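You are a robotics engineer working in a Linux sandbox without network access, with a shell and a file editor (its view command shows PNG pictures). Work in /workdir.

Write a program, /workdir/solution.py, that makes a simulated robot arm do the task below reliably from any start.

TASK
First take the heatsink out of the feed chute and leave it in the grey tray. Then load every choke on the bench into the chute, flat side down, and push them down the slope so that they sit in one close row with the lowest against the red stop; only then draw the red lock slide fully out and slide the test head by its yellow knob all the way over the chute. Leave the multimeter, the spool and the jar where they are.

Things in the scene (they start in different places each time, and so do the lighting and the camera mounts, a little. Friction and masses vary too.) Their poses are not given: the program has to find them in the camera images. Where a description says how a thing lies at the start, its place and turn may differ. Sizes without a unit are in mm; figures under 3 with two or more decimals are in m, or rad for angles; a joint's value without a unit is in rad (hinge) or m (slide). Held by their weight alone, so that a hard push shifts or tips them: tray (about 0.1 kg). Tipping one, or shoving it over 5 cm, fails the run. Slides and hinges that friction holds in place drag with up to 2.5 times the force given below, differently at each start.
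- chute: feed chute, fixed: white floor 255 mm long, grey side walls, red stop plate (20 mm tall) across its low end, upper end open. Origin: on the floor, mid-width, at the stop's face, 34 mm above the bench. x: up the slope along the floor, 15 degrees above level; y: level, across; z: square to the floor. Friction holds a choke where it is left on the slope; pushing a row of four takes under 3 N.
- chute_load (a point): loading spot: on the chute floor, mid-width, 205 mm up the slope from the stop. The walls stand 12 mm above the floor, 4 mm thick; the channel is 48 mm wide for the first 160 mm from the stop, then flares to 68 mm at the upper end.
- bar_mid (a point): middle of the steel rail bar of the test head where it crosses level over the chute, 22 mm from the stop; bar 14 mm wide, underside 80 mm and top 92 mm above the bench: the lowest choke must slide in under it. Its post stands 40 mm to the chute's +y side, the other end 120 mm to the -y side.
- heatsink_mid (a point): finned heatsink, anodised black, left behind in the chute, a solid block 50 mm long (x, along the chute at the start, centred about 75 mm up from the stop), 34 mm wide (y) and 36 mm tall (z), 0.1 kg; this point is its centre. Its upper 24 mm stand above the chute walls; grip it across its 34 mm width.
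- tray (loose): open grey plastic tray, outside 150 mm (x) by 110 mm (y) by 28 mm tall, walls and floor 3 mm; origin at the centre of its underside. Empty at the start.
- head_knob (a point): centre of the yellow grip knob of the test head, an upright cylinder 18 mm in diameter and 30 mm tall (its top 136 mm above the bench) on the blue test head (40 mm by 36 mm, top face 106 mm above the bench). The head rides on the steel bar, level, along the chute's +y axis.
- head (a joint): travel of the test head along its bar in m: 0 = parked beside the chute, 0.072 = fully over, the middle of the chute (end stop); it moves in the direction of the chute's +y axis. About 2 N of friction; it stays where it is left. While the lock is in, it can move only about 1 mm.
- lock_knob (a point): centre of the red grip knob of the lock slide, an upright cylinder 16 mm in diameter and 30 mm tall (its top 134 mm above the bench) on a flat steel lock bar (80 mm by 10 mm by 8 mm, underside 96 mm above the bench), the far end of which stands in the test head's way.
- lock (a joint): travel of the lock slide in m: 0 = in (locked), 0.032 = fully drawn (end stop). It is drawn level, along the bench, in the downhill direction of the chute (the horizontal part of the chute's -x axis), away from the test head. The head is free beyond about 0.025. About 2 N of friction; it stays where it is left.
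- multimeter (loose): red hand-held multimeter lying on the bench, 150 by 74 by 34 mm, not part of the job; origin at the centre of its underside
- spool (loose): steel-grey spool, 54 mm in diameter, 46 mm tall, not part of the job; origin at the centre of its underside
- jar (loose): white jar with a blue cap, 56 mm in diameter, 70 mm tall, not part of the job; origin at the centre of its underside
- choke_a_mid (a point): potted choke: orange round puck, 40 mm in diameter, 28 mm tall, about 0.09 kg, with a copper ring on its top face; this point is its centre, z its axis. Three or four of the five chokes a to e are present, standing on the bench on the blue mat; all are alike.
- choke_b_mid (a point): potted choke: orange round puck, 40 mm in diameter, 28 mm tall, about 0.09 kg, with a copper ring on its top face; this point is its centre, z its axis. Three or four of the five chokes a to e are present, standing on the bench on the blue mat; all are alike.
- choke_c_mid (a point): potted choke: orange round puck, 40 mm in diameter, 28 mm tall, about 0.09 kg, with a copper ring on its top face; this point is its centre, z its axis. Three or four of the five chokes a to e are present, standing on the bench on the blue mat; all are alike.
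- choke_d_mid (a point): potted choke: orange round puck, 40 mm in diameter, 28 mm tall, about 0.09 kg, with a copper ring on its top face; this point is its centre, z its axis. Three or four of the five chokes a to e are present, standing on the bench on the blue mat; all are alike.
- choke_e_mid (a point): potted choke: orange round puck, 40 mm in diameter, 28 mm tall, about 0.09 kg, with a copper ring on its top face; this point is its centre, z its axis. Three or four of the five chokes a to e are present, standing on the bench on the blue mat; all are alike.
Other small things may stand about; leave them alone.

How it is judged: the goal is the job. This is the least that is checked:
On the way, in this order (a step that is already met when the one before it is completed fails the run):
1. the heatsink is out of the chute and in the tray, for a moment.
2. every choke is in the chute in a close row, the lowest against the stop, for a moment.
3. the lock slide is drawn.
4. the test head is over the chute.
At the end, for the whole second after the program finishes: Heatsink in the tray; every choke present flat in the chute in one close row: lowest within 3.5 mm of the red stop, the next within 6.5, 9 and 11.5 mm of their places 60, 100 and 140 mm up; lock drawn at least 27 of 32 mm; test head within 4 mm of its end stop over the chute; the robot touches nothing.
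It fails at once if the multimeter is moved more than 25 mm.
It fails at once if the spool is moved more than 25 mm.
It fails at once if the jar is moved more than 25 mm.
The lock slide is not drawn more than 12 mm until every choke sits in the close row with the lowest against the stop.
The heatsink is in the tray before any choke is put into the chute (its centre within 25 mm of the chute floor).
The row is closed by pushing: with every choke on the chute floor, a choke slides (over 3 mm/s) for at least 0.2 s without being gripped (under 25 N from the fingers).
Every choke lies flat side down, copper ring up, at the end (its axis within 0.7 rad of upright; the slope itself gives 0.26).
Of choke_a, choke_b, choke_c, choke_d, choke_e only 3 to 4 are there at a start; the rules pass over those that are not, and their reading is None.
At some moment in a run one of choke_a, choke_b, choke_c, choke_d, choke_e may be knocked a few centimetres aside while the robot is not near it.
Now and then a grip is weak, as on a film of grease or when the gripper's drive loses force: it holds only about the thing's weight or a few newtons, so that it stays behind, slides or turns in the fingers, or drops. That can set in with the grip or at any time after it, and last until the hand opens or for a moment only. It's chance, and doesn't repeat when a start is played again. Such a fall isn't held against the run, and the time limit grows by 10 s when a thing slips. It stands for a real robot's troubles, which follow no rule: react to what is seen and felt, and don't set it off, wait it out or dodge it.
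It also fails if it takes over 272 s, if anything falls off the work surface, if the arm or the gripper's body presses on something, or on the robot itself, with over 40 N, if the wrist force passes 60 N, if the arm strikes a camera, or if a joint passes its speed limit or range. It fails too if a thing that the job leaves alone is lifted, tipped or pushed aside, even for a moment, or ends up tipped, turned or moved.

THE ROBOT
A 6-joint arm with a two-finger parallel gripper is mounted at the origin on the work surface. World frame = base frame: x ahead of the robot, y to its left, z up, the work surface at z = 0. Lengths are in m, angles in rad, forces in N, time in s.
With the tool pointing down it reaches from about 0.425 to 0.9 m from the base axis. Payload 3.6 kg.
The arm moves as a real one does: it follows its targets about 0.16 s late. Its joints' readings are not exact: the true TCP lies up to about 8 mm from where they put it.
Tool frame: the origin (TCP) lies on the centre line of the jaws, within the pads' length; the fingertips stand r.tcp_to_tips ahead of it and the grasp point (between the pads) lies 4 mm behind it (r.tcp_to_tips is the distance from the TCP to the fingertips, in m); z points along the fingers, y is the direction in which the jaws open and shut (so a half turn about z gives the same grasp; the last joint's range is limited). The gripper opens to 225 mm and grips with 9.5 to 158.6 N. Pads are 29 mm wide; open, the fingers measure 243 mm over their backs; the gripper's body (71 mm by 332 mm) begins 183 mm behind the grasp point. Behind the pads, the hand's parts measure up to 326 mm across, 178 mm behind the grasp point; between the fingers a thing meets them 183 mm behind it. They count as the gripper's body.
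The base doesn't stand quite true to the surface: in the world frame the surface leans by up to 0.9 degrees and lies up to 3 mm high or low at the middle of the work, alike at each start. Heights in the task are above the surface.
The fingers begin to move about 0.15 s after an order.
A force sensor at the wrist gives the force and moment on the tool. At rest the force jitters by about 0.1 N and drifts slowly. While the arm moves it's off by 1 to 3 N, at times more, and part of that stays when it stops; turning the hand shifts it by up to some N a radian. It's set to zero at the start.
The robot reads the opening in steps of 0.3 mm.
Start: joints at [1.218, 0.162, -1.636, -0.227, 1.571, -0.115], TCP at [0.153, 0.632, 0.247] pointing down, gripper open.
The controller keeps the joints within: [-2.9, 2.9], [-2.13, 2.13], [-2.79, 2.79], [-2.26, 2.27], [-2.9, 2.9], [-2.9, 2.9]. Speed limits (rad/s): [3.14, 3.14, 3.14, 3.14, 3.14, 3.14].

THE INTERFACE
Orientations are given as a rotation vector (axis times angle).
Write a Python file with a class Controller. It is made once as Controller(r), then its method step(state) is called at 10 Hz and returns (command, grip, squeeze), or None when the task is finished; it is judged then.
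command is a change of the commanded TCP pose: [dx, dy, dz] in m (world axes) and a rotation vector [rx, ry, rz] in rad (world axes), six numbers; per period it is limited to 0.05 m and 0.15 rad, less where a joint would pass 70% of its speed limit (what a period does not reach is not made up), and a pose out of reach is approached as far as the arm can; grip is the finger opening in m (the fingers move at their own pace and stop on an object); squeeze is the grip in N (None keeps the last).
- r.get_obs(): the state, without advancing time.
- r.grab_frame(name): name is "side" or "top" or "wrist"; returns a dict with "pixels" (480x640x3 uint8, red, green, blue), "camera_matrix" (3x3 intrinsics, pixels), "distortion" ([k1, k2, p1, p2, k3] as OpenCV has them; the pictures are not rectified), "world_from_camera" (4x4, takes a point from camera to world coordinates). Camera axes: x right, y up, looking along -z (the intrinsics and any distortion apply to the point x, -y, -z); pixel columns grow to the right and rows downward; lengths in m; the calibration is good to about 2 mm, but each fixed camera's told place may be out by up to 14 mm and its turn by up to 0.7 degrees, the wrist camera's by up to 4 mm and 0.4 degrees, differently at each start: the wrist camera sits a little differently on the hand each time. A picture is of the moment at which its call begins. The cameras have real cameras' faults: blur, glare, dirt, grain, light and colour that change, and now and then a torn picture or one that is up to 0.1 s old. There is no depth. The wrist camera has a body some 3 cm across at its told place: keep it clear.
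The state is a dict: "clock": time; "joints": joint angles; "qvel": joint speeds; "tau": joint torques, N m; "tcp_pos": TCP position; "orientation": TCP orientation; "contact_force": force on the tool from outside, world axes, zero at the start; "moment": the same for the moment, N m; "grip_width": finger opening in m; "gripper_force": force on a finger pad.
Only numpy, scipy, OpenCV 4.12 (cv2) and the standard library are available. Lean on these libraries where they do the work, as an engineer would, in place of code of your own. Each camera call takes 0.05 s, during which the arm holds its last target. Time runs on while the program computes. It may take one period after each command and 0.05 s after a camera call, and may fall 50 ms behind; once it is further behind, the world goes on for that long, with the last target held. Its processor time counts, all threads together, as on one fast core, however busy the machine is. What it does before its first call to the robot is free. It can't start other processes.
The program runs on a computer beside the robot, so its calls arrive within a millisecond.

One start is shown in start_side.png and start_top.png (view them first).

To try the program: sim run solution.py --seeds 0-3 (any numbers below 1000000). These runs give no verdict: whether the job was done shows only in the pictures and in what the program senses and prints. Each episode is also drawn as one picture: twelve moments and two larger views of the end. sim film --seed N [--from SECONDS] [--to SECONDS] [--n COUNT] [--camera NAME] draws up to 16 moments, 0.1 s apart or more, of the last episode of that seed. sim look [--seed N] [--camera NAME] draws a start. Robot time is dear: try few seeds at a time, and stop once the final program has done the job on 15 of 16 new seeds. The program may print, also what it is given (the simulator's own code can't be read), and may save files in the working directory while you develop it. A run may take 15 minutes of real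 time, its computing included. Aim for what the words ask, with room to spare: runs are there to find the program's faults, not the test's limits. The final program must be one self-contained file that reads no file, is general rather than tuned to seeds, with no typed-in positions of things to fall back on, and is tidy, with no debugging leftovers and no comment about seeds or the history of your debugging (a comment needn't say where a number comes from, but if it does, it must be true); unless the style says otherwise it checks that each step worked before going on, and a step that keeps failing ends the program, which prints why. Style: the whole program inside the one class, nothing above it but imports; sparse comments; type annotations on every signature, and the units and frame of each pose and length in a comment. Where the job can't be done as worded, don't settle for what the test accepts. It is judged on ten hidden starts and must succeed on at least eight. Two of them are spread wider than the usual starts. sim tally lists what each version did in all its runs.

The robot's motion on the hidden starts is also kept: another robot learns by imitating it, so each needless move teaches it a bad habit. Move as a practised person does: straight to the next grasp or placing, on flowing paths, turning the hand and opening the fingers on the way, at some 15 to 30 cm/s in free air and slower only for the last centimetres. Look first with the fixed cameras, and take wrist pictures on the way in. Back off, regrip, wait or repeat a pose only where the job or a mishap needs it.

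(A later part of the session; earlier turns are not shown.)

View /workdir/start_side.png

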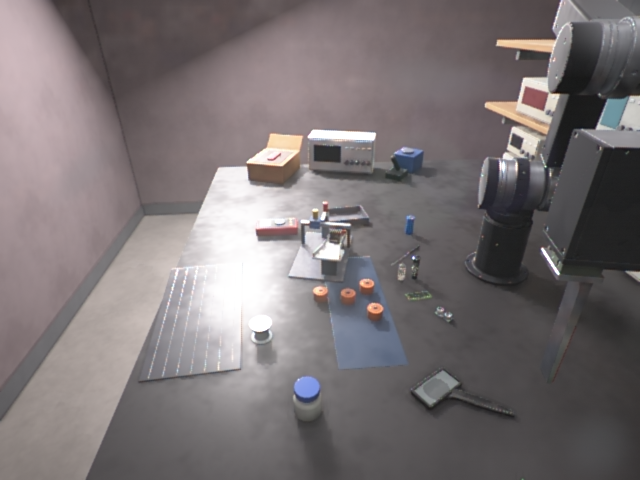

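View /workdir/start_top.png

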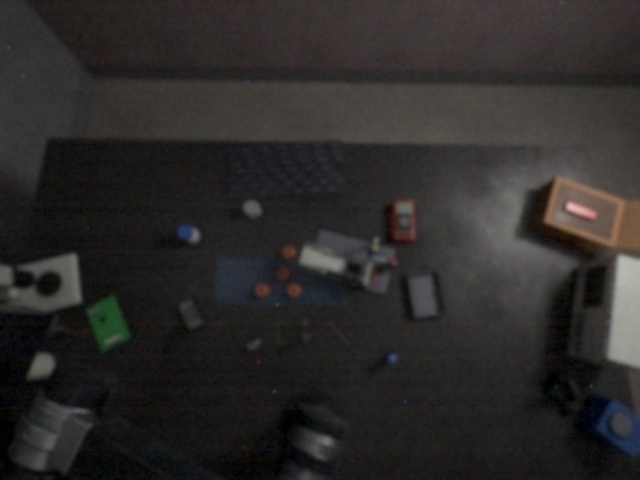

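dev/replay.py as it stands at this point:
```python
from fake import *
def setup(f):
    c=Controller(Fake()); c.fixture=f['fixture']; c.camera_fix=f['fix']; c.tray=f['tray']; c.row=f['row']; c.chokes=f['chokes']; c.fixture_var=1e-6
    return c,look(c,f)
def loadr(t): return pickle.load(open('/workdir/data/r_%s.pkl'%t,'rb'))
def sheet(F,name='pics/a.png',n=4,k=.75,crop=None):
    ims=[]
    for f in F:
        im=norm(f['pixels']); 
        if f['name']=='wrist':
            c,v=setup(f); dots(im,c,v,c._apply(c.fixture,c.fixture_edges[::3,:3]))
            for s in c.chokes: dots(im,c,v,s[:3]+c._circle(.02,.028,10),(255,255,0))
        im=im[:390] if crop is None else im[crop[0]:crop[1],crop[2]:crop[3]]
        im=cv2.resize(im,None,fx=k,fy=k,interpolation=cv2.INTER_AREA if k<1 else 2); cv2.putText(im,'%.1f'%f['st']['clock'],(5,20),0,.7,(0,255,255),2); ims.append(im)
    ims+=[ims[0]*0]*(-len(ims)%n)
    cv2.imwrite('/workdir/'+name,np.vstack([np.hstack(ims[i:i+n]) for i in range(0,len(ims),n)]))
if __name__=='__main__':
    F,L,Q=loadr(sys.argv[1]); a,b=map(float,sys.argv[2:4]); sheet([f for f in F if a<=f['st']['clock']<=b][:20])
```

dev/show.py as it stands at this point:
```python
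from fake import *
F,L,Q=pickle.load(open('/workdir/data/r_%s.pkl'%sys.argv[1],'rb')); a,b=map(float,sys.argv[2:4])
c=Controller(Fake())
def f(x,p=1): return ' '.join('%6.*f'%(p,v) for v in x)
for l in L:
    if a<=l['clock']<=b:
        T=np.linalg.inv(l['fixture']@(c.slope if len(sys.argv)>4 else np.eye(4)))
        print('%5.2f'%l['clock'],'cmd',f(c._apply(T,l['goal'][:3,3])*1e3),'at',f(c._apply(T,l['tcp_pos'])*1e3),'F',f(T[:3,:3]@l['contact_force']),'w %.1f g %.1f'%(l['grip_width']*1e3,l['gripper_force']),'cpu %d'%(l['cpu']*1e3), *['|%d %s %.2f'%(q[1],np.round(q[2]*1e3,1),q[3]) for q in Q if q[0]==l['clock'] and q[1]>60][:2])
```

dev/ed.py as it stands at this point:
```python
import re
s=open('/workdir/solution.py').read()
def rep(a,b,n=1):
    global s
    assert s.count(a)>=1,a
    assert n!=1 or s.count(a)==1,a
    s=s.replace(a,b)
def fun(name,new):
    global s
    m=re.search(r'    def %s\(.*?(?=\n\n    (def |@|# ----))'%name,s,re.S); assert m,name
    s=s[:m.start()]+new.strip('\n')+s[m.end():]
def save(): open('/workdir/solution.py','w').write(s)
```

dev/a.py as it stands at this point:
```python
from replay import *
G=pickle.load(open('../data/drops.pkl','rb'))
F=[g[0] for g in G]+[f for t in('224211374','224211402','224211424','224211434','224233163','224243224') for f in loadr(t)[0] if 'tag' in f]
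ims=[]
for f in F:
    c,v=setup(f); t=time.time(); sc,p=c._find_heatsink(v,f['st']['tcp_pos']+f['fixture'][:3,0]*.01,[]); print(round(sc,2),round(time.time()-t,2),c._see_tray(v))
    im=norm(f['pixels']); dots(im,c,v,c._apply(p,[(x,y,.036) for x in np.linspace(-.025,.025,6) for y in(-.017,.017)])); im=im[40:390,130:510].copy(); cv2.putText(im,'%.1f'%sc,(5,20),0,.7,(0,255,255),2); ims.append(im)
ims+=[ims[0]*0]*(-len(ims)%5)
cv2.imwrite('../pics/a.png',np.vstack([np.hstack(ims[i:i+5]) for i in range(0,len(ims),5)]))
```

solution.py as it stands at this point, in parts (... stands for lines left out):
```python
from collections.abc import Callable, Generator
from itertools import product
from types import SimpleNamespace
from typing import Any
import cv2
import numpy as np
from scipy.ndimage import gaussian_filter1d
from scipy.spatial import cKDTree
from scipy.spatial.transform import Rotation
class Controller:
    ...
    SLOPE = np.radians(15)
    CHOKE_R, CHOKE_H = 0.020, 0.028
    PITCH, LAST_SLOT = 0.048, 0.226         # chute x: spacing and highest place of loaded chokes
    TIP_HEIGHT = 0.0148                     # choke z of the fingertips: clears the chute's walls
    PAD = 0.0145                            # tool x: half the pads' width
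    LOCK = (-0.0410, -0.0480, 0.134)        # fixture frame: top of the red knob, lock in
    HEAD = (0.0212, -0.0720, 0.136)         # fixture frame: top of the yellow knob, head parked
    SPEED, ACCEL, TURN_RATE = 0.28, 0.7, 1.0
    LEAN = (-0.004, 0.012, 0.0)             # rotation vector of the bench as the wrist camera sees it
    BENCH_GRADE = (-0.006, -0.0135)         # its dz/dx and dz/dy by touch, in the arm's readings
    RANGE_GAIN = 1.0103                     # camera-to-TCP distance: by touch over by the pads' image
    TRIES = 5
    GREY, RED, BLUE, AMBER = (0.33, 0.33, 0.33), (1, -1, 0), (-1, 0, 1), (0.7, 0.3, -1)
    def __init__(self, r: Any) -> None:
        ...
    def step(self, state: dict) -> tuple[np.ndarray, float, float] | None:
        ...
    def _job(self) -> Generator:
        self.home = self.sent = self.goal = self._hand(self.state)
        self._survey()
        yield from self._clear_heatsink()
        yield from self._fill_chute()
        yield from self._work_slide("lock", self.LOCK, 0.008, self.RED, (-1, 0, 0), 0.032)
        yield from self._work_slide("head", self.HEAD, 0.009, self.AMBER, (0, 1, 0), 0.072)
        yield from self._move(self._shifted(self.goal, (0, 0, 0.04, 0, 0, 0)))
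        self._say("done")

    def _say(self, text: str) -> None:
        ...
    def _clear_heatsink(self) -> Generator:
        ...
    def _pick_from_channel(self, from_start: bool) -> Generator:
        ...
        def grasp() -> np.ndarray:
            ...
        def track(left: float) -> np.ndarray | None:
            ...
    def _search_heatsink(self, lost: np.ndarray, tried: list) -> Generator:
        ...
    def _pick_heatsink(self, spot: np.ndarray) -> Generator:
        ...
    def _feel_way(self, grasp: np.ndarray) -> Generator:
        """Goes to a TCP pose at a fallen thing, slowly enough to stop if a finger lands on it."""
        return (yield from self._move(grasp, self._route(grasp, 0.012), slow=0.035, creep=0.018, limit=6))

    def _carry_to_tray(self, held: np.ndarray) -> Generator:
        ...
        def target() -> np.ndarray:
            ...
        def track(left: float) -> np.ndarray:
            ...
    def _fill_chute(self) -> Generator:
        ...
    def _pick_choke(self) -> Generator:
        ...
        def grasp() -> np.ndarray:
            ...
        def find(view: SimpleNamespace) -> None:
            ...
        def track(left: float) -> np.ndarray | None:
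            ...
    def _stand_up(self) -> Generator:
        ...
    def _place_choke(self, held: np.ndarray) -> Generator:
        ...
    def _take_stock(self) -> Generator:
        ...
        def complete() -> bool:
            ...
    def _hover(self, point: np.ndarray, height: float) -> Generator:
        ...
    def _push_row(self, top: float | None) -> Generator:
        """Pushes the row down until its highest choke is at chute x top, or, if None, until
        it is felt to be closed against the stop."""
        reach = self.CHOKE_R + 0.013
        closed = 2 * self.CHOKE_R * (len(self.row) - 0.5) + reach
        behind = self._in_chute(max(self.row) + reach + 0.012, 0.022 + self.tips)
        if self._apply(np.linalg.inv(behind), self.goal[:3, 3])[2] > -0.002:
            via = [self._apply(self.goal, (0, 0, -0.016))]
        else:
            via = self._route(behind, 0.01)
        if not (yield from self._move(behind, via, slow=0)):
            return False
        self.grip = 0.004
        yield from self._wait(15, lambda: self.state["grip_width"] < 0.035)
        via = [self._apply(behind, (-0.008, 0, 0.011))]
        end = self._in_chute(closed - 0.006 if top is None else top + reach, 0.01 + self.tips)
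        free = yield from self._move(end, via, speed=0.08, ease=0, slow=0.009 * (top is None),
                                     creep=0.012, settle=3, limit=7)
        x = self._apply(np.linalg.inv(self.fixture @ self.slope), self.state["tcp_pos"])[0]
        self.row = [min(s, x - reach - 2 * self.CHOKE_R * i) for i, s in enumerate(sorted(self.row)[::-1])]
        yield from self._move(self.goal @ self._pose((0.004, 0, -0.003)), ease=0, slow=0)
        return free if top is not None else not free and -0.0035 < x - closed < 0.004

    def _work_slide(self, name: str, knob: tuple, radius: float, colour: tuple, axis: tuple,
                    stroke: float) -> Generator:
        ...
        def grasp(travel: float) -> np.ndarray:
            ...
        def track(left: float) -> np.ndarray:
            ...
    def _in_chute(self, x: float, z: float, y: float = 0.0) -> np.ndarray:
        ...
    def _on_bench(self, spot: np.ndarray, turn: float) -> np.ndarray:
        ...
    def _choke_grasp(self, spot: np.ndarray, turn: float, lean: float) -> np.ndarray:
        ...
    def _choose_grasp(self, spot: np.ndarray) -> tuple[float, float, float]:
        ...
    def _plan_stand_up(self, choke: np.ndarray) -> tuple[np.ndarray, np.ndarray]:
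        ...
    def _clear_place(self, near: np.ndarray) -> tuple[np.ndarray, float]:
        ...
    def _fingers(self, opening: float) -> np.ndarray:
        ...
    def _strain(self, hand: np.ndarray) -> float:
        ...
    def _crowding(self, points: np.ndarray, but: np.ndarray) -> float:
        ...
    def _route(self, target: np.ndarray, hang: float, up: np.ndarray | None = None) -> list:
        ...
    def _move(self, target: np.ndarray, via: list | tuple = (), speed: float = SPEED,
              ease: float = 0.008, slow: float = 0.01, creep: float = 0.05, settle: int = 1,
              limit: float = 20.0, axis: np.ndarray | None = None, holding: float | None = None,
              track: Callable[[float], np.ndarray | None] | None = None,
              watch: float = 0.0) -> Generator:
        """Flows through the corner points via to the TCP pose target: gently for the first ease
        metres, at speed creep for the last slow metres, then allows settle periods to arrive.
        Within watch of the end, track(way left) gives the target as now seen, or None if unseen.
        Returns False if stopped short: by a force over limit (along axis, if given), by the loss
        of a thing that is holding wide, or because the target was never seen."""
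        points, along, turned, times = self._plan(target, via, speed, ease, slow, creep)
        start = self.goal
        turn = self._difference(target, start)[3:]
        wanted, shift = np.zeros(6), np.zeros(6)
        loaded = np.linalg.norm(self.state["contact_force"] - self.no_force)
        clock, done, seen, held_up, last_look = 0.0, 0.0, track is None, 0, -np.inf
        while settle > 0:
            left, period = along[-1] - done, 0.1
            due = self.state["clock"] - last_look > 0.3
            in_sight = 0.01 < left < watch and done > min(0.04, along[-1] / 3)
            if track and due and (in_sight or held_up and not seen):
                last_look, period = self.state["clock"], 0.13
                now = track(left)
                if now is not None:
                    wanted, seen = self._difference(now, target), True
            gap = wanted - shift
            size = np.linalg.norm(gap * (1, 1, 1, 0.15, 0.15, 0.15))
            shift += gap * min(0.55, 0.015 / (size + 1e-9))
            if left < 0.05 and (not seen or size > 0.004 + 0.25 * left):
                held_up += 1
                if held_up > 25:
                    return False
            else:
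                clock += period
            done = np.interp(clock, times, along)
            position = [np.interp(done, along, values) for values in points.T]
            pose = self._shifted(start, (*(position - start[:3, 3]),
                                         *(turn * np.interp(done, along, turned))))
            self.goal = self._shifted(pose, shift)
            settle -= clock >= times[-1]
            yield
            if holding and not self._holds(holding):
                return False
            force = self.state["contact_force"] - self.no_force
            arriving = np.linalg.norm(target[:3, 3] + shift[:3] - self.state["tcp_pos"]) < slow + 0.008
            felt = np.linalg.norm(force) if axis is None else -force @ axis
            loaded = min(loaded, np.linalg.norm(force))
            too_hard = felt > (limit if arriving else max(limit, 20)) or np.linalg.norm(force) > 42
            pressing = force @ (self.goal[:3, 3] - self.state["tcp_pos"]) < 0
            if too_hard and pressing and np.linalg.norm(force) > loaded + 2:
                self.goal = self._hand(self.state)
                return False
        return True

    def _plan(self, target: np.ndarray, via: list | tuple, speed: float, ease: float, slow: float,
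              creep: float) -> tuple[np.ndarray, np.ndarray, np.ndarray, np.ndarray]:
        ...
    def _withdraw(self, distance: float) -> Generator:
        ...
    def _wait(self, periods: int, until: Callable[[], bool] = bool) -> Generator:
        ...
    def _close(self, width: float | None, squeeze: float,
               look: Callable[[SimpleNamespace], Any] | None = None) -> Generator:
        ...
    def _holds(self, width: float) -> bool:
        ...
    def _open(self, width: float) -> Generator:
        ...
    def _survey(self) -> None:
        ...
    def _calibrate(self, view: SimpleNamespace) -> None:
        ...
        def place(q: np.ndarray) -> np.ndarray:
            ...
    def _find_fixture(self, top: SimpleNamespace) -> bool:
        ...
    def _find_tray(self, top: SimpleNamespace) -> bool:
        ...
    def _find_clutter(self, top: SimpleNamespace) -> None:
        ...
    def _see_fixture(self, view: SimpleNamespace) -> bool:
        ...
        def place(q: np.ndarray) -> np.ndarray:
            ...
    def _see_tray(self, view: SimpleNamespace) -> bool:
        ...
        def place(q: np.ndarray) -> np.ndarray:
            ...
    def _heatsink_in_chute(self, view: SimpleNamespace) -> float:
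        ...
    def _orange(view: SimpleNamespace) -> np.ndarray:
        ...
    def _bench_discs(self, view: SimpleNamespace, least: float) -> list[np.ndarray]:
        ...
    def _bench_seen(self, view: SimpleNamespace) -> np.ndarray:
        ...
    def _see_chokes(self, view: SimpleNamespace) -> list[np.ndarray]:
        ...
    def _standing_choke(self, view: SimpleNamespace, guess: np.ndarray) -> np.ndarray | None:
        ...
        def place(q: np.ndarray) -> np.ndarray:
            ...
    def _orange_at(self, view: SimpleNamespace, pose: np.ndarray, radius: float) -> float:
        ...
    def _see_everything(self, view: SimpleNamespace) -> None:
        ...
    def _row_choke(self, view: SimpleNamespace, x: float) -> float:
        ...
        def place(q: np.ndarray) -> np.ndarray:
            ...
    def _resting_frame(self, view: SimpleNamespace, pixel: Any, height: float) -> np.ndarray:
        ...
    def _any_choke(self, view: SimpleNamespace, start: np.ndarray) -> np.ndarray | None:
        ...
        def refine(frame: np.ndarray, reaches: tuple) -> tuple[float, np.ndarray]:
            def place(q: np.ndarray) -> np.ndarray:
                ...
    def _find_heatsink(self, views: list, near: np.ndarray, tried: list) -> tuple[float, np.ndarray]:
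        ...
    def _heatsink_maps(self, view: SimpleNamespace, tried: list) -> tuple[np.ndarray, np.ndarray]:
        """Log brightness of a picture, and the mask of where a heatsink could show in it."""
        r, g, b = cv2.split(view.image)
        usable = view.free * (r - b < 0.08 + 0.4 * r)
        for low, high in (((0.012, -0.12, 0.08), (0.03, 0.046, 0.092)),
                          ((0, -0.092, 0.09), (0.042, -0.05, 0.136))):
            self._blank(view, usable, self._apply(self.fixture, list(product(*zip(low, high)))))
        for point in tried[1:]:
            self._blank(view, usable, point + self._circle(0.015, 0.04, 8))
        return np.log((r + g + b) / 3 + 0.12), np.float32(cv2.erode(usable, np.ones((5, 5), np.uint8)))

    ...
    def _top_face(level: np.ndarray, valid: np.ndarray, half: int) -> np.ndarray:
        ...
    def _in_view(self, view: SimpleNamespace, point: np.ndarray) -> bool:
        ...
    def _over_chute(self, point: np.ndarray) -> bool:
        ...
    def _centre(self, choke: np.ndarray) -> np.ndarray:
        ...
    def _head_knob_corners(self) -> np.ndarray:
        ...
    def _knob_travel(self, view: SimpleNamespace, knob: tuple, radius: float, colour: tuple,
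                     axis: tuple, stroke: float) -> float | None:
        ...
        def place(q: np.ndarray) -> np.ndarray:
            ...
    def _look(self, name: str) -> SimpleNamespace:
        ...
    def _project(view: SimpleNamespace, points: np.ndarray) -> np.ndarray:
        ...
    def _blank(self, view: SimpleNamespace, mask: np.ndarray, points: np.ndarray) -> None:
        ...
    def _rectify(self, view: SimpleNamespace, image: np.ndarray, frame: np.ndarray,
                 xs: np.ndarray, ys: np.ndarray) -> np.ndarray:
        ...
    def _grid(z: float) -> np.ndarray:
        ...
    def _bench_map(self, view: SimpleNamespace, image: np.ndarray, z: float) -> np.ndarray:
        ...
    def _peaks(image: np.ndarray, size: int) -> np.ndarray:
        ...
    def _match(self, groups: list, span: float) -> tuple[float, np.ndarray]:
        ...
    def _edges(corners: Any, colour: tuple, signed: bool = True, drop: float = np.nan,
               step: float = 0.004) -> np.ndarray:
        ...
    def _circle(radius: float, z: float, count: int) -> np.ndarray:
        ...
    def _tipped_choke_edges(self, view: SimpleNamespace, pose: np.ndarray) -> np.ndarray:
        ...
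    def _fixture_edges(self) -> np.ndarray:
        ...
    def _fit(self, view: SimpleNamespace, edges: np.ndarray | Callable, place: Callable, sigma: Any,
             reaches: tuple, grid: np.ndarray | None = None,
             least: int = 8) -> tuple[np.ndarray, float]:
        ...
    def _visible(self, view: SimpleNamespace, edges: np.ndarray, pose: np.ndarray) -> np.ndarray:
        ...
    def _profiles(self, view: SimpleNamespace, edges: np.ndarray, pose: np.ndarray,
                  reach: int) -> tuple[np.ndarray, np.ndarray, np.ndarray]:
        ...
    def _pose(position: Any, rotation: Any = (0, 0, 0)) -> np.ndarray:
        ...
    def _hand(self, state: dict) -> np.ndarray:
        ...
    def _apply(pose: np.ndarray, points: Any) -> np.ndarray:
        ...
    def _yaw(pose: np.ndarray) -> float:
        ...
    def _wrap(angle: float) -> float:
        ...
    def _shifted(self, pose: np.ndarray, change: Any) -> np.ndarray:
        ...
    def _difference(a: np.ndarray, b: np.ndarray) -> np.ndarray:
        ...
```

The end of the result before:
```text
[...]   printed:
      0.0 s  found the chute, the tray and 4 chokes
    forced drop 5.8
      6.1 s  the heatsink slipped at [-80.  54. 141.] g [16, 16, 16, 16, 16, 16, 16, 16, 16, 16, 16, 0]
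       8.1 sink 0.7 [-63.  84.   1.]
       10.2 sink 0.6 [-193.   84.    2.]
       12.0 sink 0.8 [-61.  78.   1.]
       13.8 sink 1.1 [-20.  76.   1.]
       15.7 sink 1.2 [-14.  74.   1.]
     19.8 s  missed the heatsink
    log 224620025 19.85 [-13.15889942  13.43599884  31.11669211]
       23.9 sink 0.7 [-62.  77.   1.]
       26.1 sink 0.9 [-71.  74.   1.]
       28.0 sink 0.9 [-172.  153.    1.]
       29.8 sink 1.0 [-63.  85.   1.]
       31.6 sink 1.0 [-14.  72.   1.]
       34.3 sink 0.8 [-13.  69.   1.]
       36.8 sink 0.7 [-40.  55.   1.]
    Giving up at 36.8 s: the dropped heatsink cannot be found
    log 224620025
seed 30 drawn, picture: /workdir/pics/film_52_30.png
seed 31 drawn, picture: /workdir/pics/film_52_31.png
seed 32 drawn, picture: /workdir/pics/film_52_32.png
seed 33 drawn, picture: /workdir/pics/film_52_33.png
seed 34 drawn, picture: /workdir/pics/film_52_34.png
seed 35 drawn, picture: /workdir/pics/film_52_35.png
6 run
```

```bash
cd /workdir/dev; python3 - <<'EOF'
from replay import *
F=[f for f in loadr('224563249')[0] if f['st']['clock']>6.4][:4]+[f for f in loadr('224620025')[0] if f['st']['clock']>6.1][:8]
ims=[]
for f in F:
    c,v=setup(f); im=norm(f['pixels'])
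    if 'sink' in f: dots(im,c,v,c._apply(f['sink'][0][1],[(x,y,.036) for x in np.linspace(-.025,.025,6) for y in(-.017,.017)]))
    ims.append(im[:390,90:560])
cv2.imwrite('../pics/a.png',np.vstack([np.hstack(ims[i:i+4]) for i in range(0,len(ims),4)]))
EOF
python3 show.py 224563249 15.5 18; python3 show.py 224563284 55.5 57.6 c
```

View /workdir/pics/a.png

```text
15.53 cmd  -67.1   99.1   62.5 at  -79.6  101.4   86.2 F   -0.5   -0.0    0.2 w 54.1 g 0.0 cpu 0
15.62 cmd  -66.6   99.0   60.3 at  -73.4   99.8   77.3 F    0.2   -0.3   -0.2 w 54.1 g 0.0 cpu 0
15.72 cmd  -66.2   98.9   58.5 at  -69.2   99.1   69.3 F    0.3   -0.5   -0.9 w 54.1 g 0.0 cpu 0
15.82 cmd  -66.0   98.9   56.8 at  -67.3   98.7   64.6 F   -0.2   -0.2   -0.1 w 54.1 g 0.0 cpu 0
15.93 cmd  -65.9   98.8   55.0 at  -66.7   98.5   61.7 F   -0.8    0.2   -0.0 w 54.1 g 0.0 cpu 0
16.02 cmd  -65.8   98.8   53.2 at  -66.4   98.6   59.2 F   -0.3    0.0    0.4 w 54.1 g 0.0 cpu 0
16.12 cmd  -65.8   98.8   51.4 at  -66.2   98.7   56.9 F   -0.4   -0.1    0.1 w 54.1 g 0.0 cpu 0
16.23 cmd  -65.8   98.8   49.6 at  -66.1   98.7   54.8 F   -0.3   -0.2    0.2 w 54.1 g 0.0 cpu 0
16.32 cmd  -65.8   98.8   47.8 at  -66.1   98.8   52.9 F   -0.4    0.1    0.1 w 54.1 g 0.0 cpu 0
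16.43 cmd  -65.8   98.8   46.0 at  -65.8   98.8   51.0 F   -0.3    0.0    0.3 w 54.1 g 0.0 cpu 0
16.52 cmd  -65.8   98.8   44.2 at  -65.6   98.8   49.1 F   -0.3   -0.0    0.2 w 54.1 g 0.0 cpu 0
16.62 cmd  -65.8   98.8   42.4 at  -65.5   98.8   47.3 F   -0.5   -0.1    0.3 w 54.1 g 0.0 cpu 0
16.73 cmd  -65.8   98.8   40.6 at  -65.5   98.8   45.5 F   -0.5   -0.2    0.3 w 54.1 g 0.0 cpu 0
16.82 cmd  -65.8   98.8   38.8 at  -65.5   98.8   43.7 F   -0.5   -0.1    0.6 w 54.1 g 0.0 cpu 0
16.93 cmd  -65.8   98.8   37.0 at  -65.4   98.7   41.9 F   -0.5    0.5    0.3 w 54.1 g 0.0 cpu 0
17.02 cmd  -64.9   98.0   43.8 at  -64.9   98.0   41.0 F    3.9   29.4   49.8 w 54.1 g 24.9 cpu 0
55.50 cmd  271.0   -0.0   30.0 at  271.1   -0.8   31.7 F    0.0   -0.2    0.2 w 53.2 g 0.0 cpu 0
55.60 cmd  271.0   -0.0   30.0 at  271.2   -0.6   31.4 F    0.0   -0.3   -0.1 w 41.5 g 0.0 cpu 0
55.70 cmd  268.9   -0.0   27.2 at  271.2   -0.4   31.2 F    0.0   -0.1   -0.3 w 28.0 g 0.0 cpu 0
55.80 cmd  263.0   -0.0   22.3 at  271.2   -0.4   31.1 F    0.0   -0.7   -0.1 w 14.6 g 0.0 cpu 0
55.90 cmd  255.2   -0.0   20.7 at  271.1   -0.4   30.3 F    0.5   -0.0    2.0 w 5.4 g 0.0 cpu 0
56.00 cmd  247.2   -0.0   19.8 at  267.9    0.1   26.3 F    1.2    0.6    0.4 w 4.3 g 0.0 cpu 0
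56.10 cmd  239.3   -0.0   19.2 at  260.7    0.5   22.8 F    0.4   -0.2    0.1 w 4.0 g 0.0 cpu 0
56.20 cmd  231.3   -0.0   18.9 at  252.5    0.2   21.2 F    1.7   -0.7    1.5 w 4.0 g 0.5 cpu 0
56.30 cmd  223.3   -0.0   18.6 at  244.3   -0.2   20.4 F    1.6   -0.9    2.0 w 4.0 g 2.1 cpu 0
56.40 cmd  215.3   -0.0   18.5 at  236.4   -0.4   20.0 F    3.0   -0.8    4.0 w 4.0 g 1.9 cpu 0
56.50 cmd  207.3   -0.0   18.4 at  228.2   -0.5   19.6 F    4.9   -0.1    4.7 w 4.0 g 2.5 cpu 0
56.60 cmd  199.3   -0.0   18.3 at  220.2   -0.4   19.2 F    4.9    0.1    4.7 w 4.0 g 2.6 cpu 0
56.70 cmd  191.3   -0.0   18.3 at  212.1   -0.4   18.9 F    5.0    0.2    5.0 w 4.0 g 2.6 cpu 0
56.80 cmd  183.3   -0.0   18.2 at  204.1   -0.4   18.8 F    5.5   -0.2    5.0 w 4.0 g 2.7 cpu 0
56.90 cmd  176.5   -0.0   18.1 at  196.2   -0.4   18.8 F    5.0   -0.5    4.7 w 4.0 g 2.6 cpu 0
57.00 cmd  174.8   -0.0   18.1 at  188.3   -0.4   18.8 F    4.8   -0.1    4.5 w 4.0 g 2.5 cpu 0
57.10 cmd  173.6   -0.0   18.1 at  181.4   -0.3   18.9 F    2.5   -0.3    3.4 w 4.0 g 2.1 cpu 0
57.20 cmd  172.4   -0.0   18.1 at  177.6   -0.2   19.0 F    3.2   -0.2    3.4 w 4.0 g 2.0 cpu 0
57.30 cmd  178.4   -0.3   20.9 at  175.7   -0.3   18.9 F    4.8    0.0    5.3 w 4.0 g 2.7 cpu 0
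57.40 cmd  179.7   -0.3   21.9 at  174.7   -0.4   18.8 F    2.8   -0.2    3.6 w 4.0 g 1.9 cpu 0
57.50 cmd  179.7   -0.3   24.6 at  174.7   -0.4   18.8 F    3.3   -0.0    2.8 w 4.0 g 1.8 cpu 0
57.60 cmd  179.7   -0.3   30.2 at  175.0    1.2   17.8 F    1.6   -1.7    1.9 w 4.0 g 1.0 cpu 0
```

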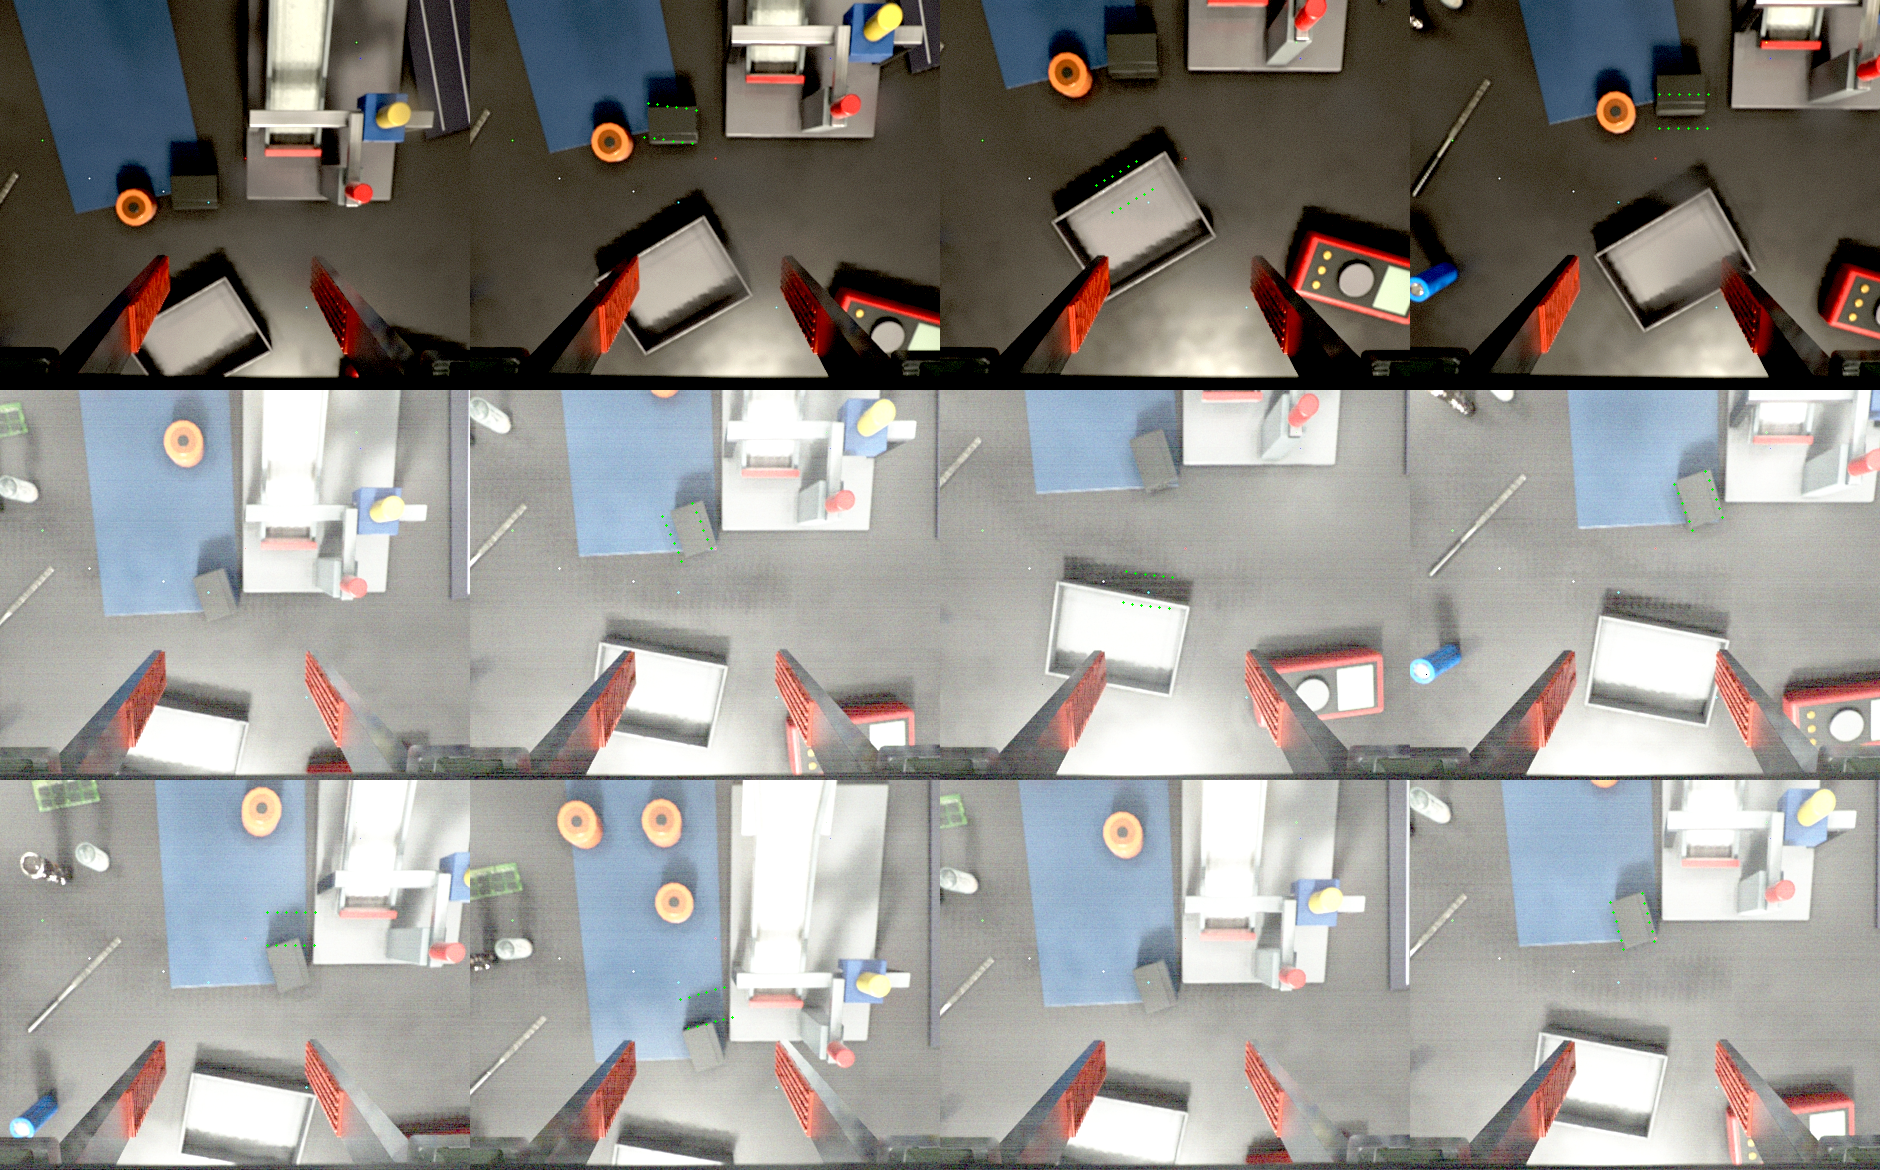

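```bash
cd /workdir; cat > /tmp/e3.py <<'EOF'
import sys; sys.path.insert(0,'/workdir/dev')
from ed import *
rep('creep=0.012, settle=3, limit=7)','creep=0.012, settle=3, limit=13)')
rep('-0.0035 < x - closed < 0.004','-0.0035 < x - closed < 0.003')
rep('slow=0.035, creep=0.018, limit=6))','slow=0.036, creep=0.006, limit=5))')
rep('''                self.goal = self._hand(self.state)
                return False''','''                self.goal = self._hand(self.state)
                if creep < 0.01:
                    self.goal = self.goal @ self._pose((0, 0, -0.006))
                return False''') if 0 else None
rep("return np.log((r + g + b) / 3 + 0.12), np.float32(","return np.log(view.image + 0.12), np.float32(")
fun('_top_face','''
    def _top_face(colour: np.ndarray, valid: np.ndarray, half: int) -> np.ndarray:
        """Score, on maps of 1 mm a pixel, for fins or a plain dark face of 2 half by 34 mm."""
        level, blue = colour.mean(2), colour[..., 2] - colour[..., 0]
        both = np.dstack([level, 0.7 * blue])
        dx, dy = (cv2.Sobel(both, cv2.CV_32F, k, 1 - k, scale=0.25) * (valid > 0.9)[..., None] for k in (1, 0))
        phase = np.float32(2 * np.pi / 6.2 * np.arange(len(level)))[:, None]
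        ripple = np.hypot(*(cv2.blur(dy[..., 0] * wave(phase), (2 * half - 8, 12)) for wave in (np.cos, np.sin)))
        fins = np.min([np.roll(ripple, k, 0) for k in (-10, 0, 10)], 0) / 0.045
        edges = []
        for d, axis, reach, length in ((dx, 1, half, 29), (dy, 0, 17, 2 * half - 7)):
            line = cv2.blur(d.clip(-0.08, 0.08), (1, length) if axis else (length, 1))
            line -= cv2.blur(line, (7, 1) if axis else (1, 7))
            line = cv2.dilate(np.sqrt(np.hypot(*cv2.split(line))), np.ones((3, 3)))
            edges += [np.roll(line, k, axis) for k in (-reach, reach)]
        inner = (2 * half - 14, 21)
        rough = sum(cv2.blur(np.hypot(*cv2.split(cv2.blur(d, (5, 5)))), inner) for d in (dx, dy))
        plain = (np.min(edges, 0) + np.mean(edges, 0) - 3 * rough) / 0.1
        plain *= (cv2.blur(level, inner) < -0.3) & (cv2.blur(blue, inner) < np.percentile(blue, 30) + 0.25)
        return np.maximum(fins, plain) * (cv2.blur(valid, (31, 29)) > 0.9)
''')
save()
EOF
python3 /tmp/e3.py; cat > dev/a.py <<'EOF'
from replay import *
ims=[]
for t in sys.argv[1:]:
    F=loadr(t)[0]
    for a,f in [(a,f) for a,f in zip(F,F[1:]) if 'sink' in f][:6]:
        _,u=setup(a); c,v=setup(f); t0=time.time(); sc,p=c._find_heatsink([u,v],f['sink'][1],[]); print(t,round(sc,2),round(time.time()-t0,2),(c._apply(np.linalg.inv(c.fixture),p[:3,3])*1e3).round(),round(np.degrees(c._yaw(p)-c._yaw(c.fixture))))
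        im=norm(f['pixels']); dots(im,c,v,c._apply(p,[(x,y,.036) for x in np.linspace(-.025,.025,6) for y in(-.017,.017)])); im=im[20:320,130:510].copy(); cv2.putText(im,'%.1f'%sc,(5,20),0,.7,(0,255,255),2); ims.append(im)
ims+=[ims[0]*0]*(-len(ims)%5)
cv2.imwrite('../pics/a.png',np.vstack([np.hstack(ims[i:i+5]) for i in range(0,len(ims),5)]))
EOF
cd dev; python3 a.py 224563338 224563249 224563284 224563409 224584621 224620025
```

View /workdir/pics/a.png

```text
224563338 4.73 1.16 [-84.  27.   1.] 0
224563249 2.24 1.18 [-48. 101.   0.] 82
224563249 1.83 1.19 [-133.  163.    1.] -15
224563249 2.15 1.19 [-162.  193.    1.] 15
224563284 5.26 1.15 [-74. 175.  -0.] -7
224563409 7.47 1.18 [-77. -21.   2.] 45
224584621 5.28 1.14 [-120.  -28.    2.] 7
224620025 2.71 1.16 [-59.  77.   1.] 22
224620025 1.98 1.13 [-71.  74.   1.] -45
224620025 2.85 1.15 [-60.  76.   1.] 22
224620025 3.14 1.15 [-59.  78.   1.] 15
224620025 2.36 1.73 [ 77. 223.  -1.] 7
224620025 2.56 1.22 [-62.  75.   1.] 15
```

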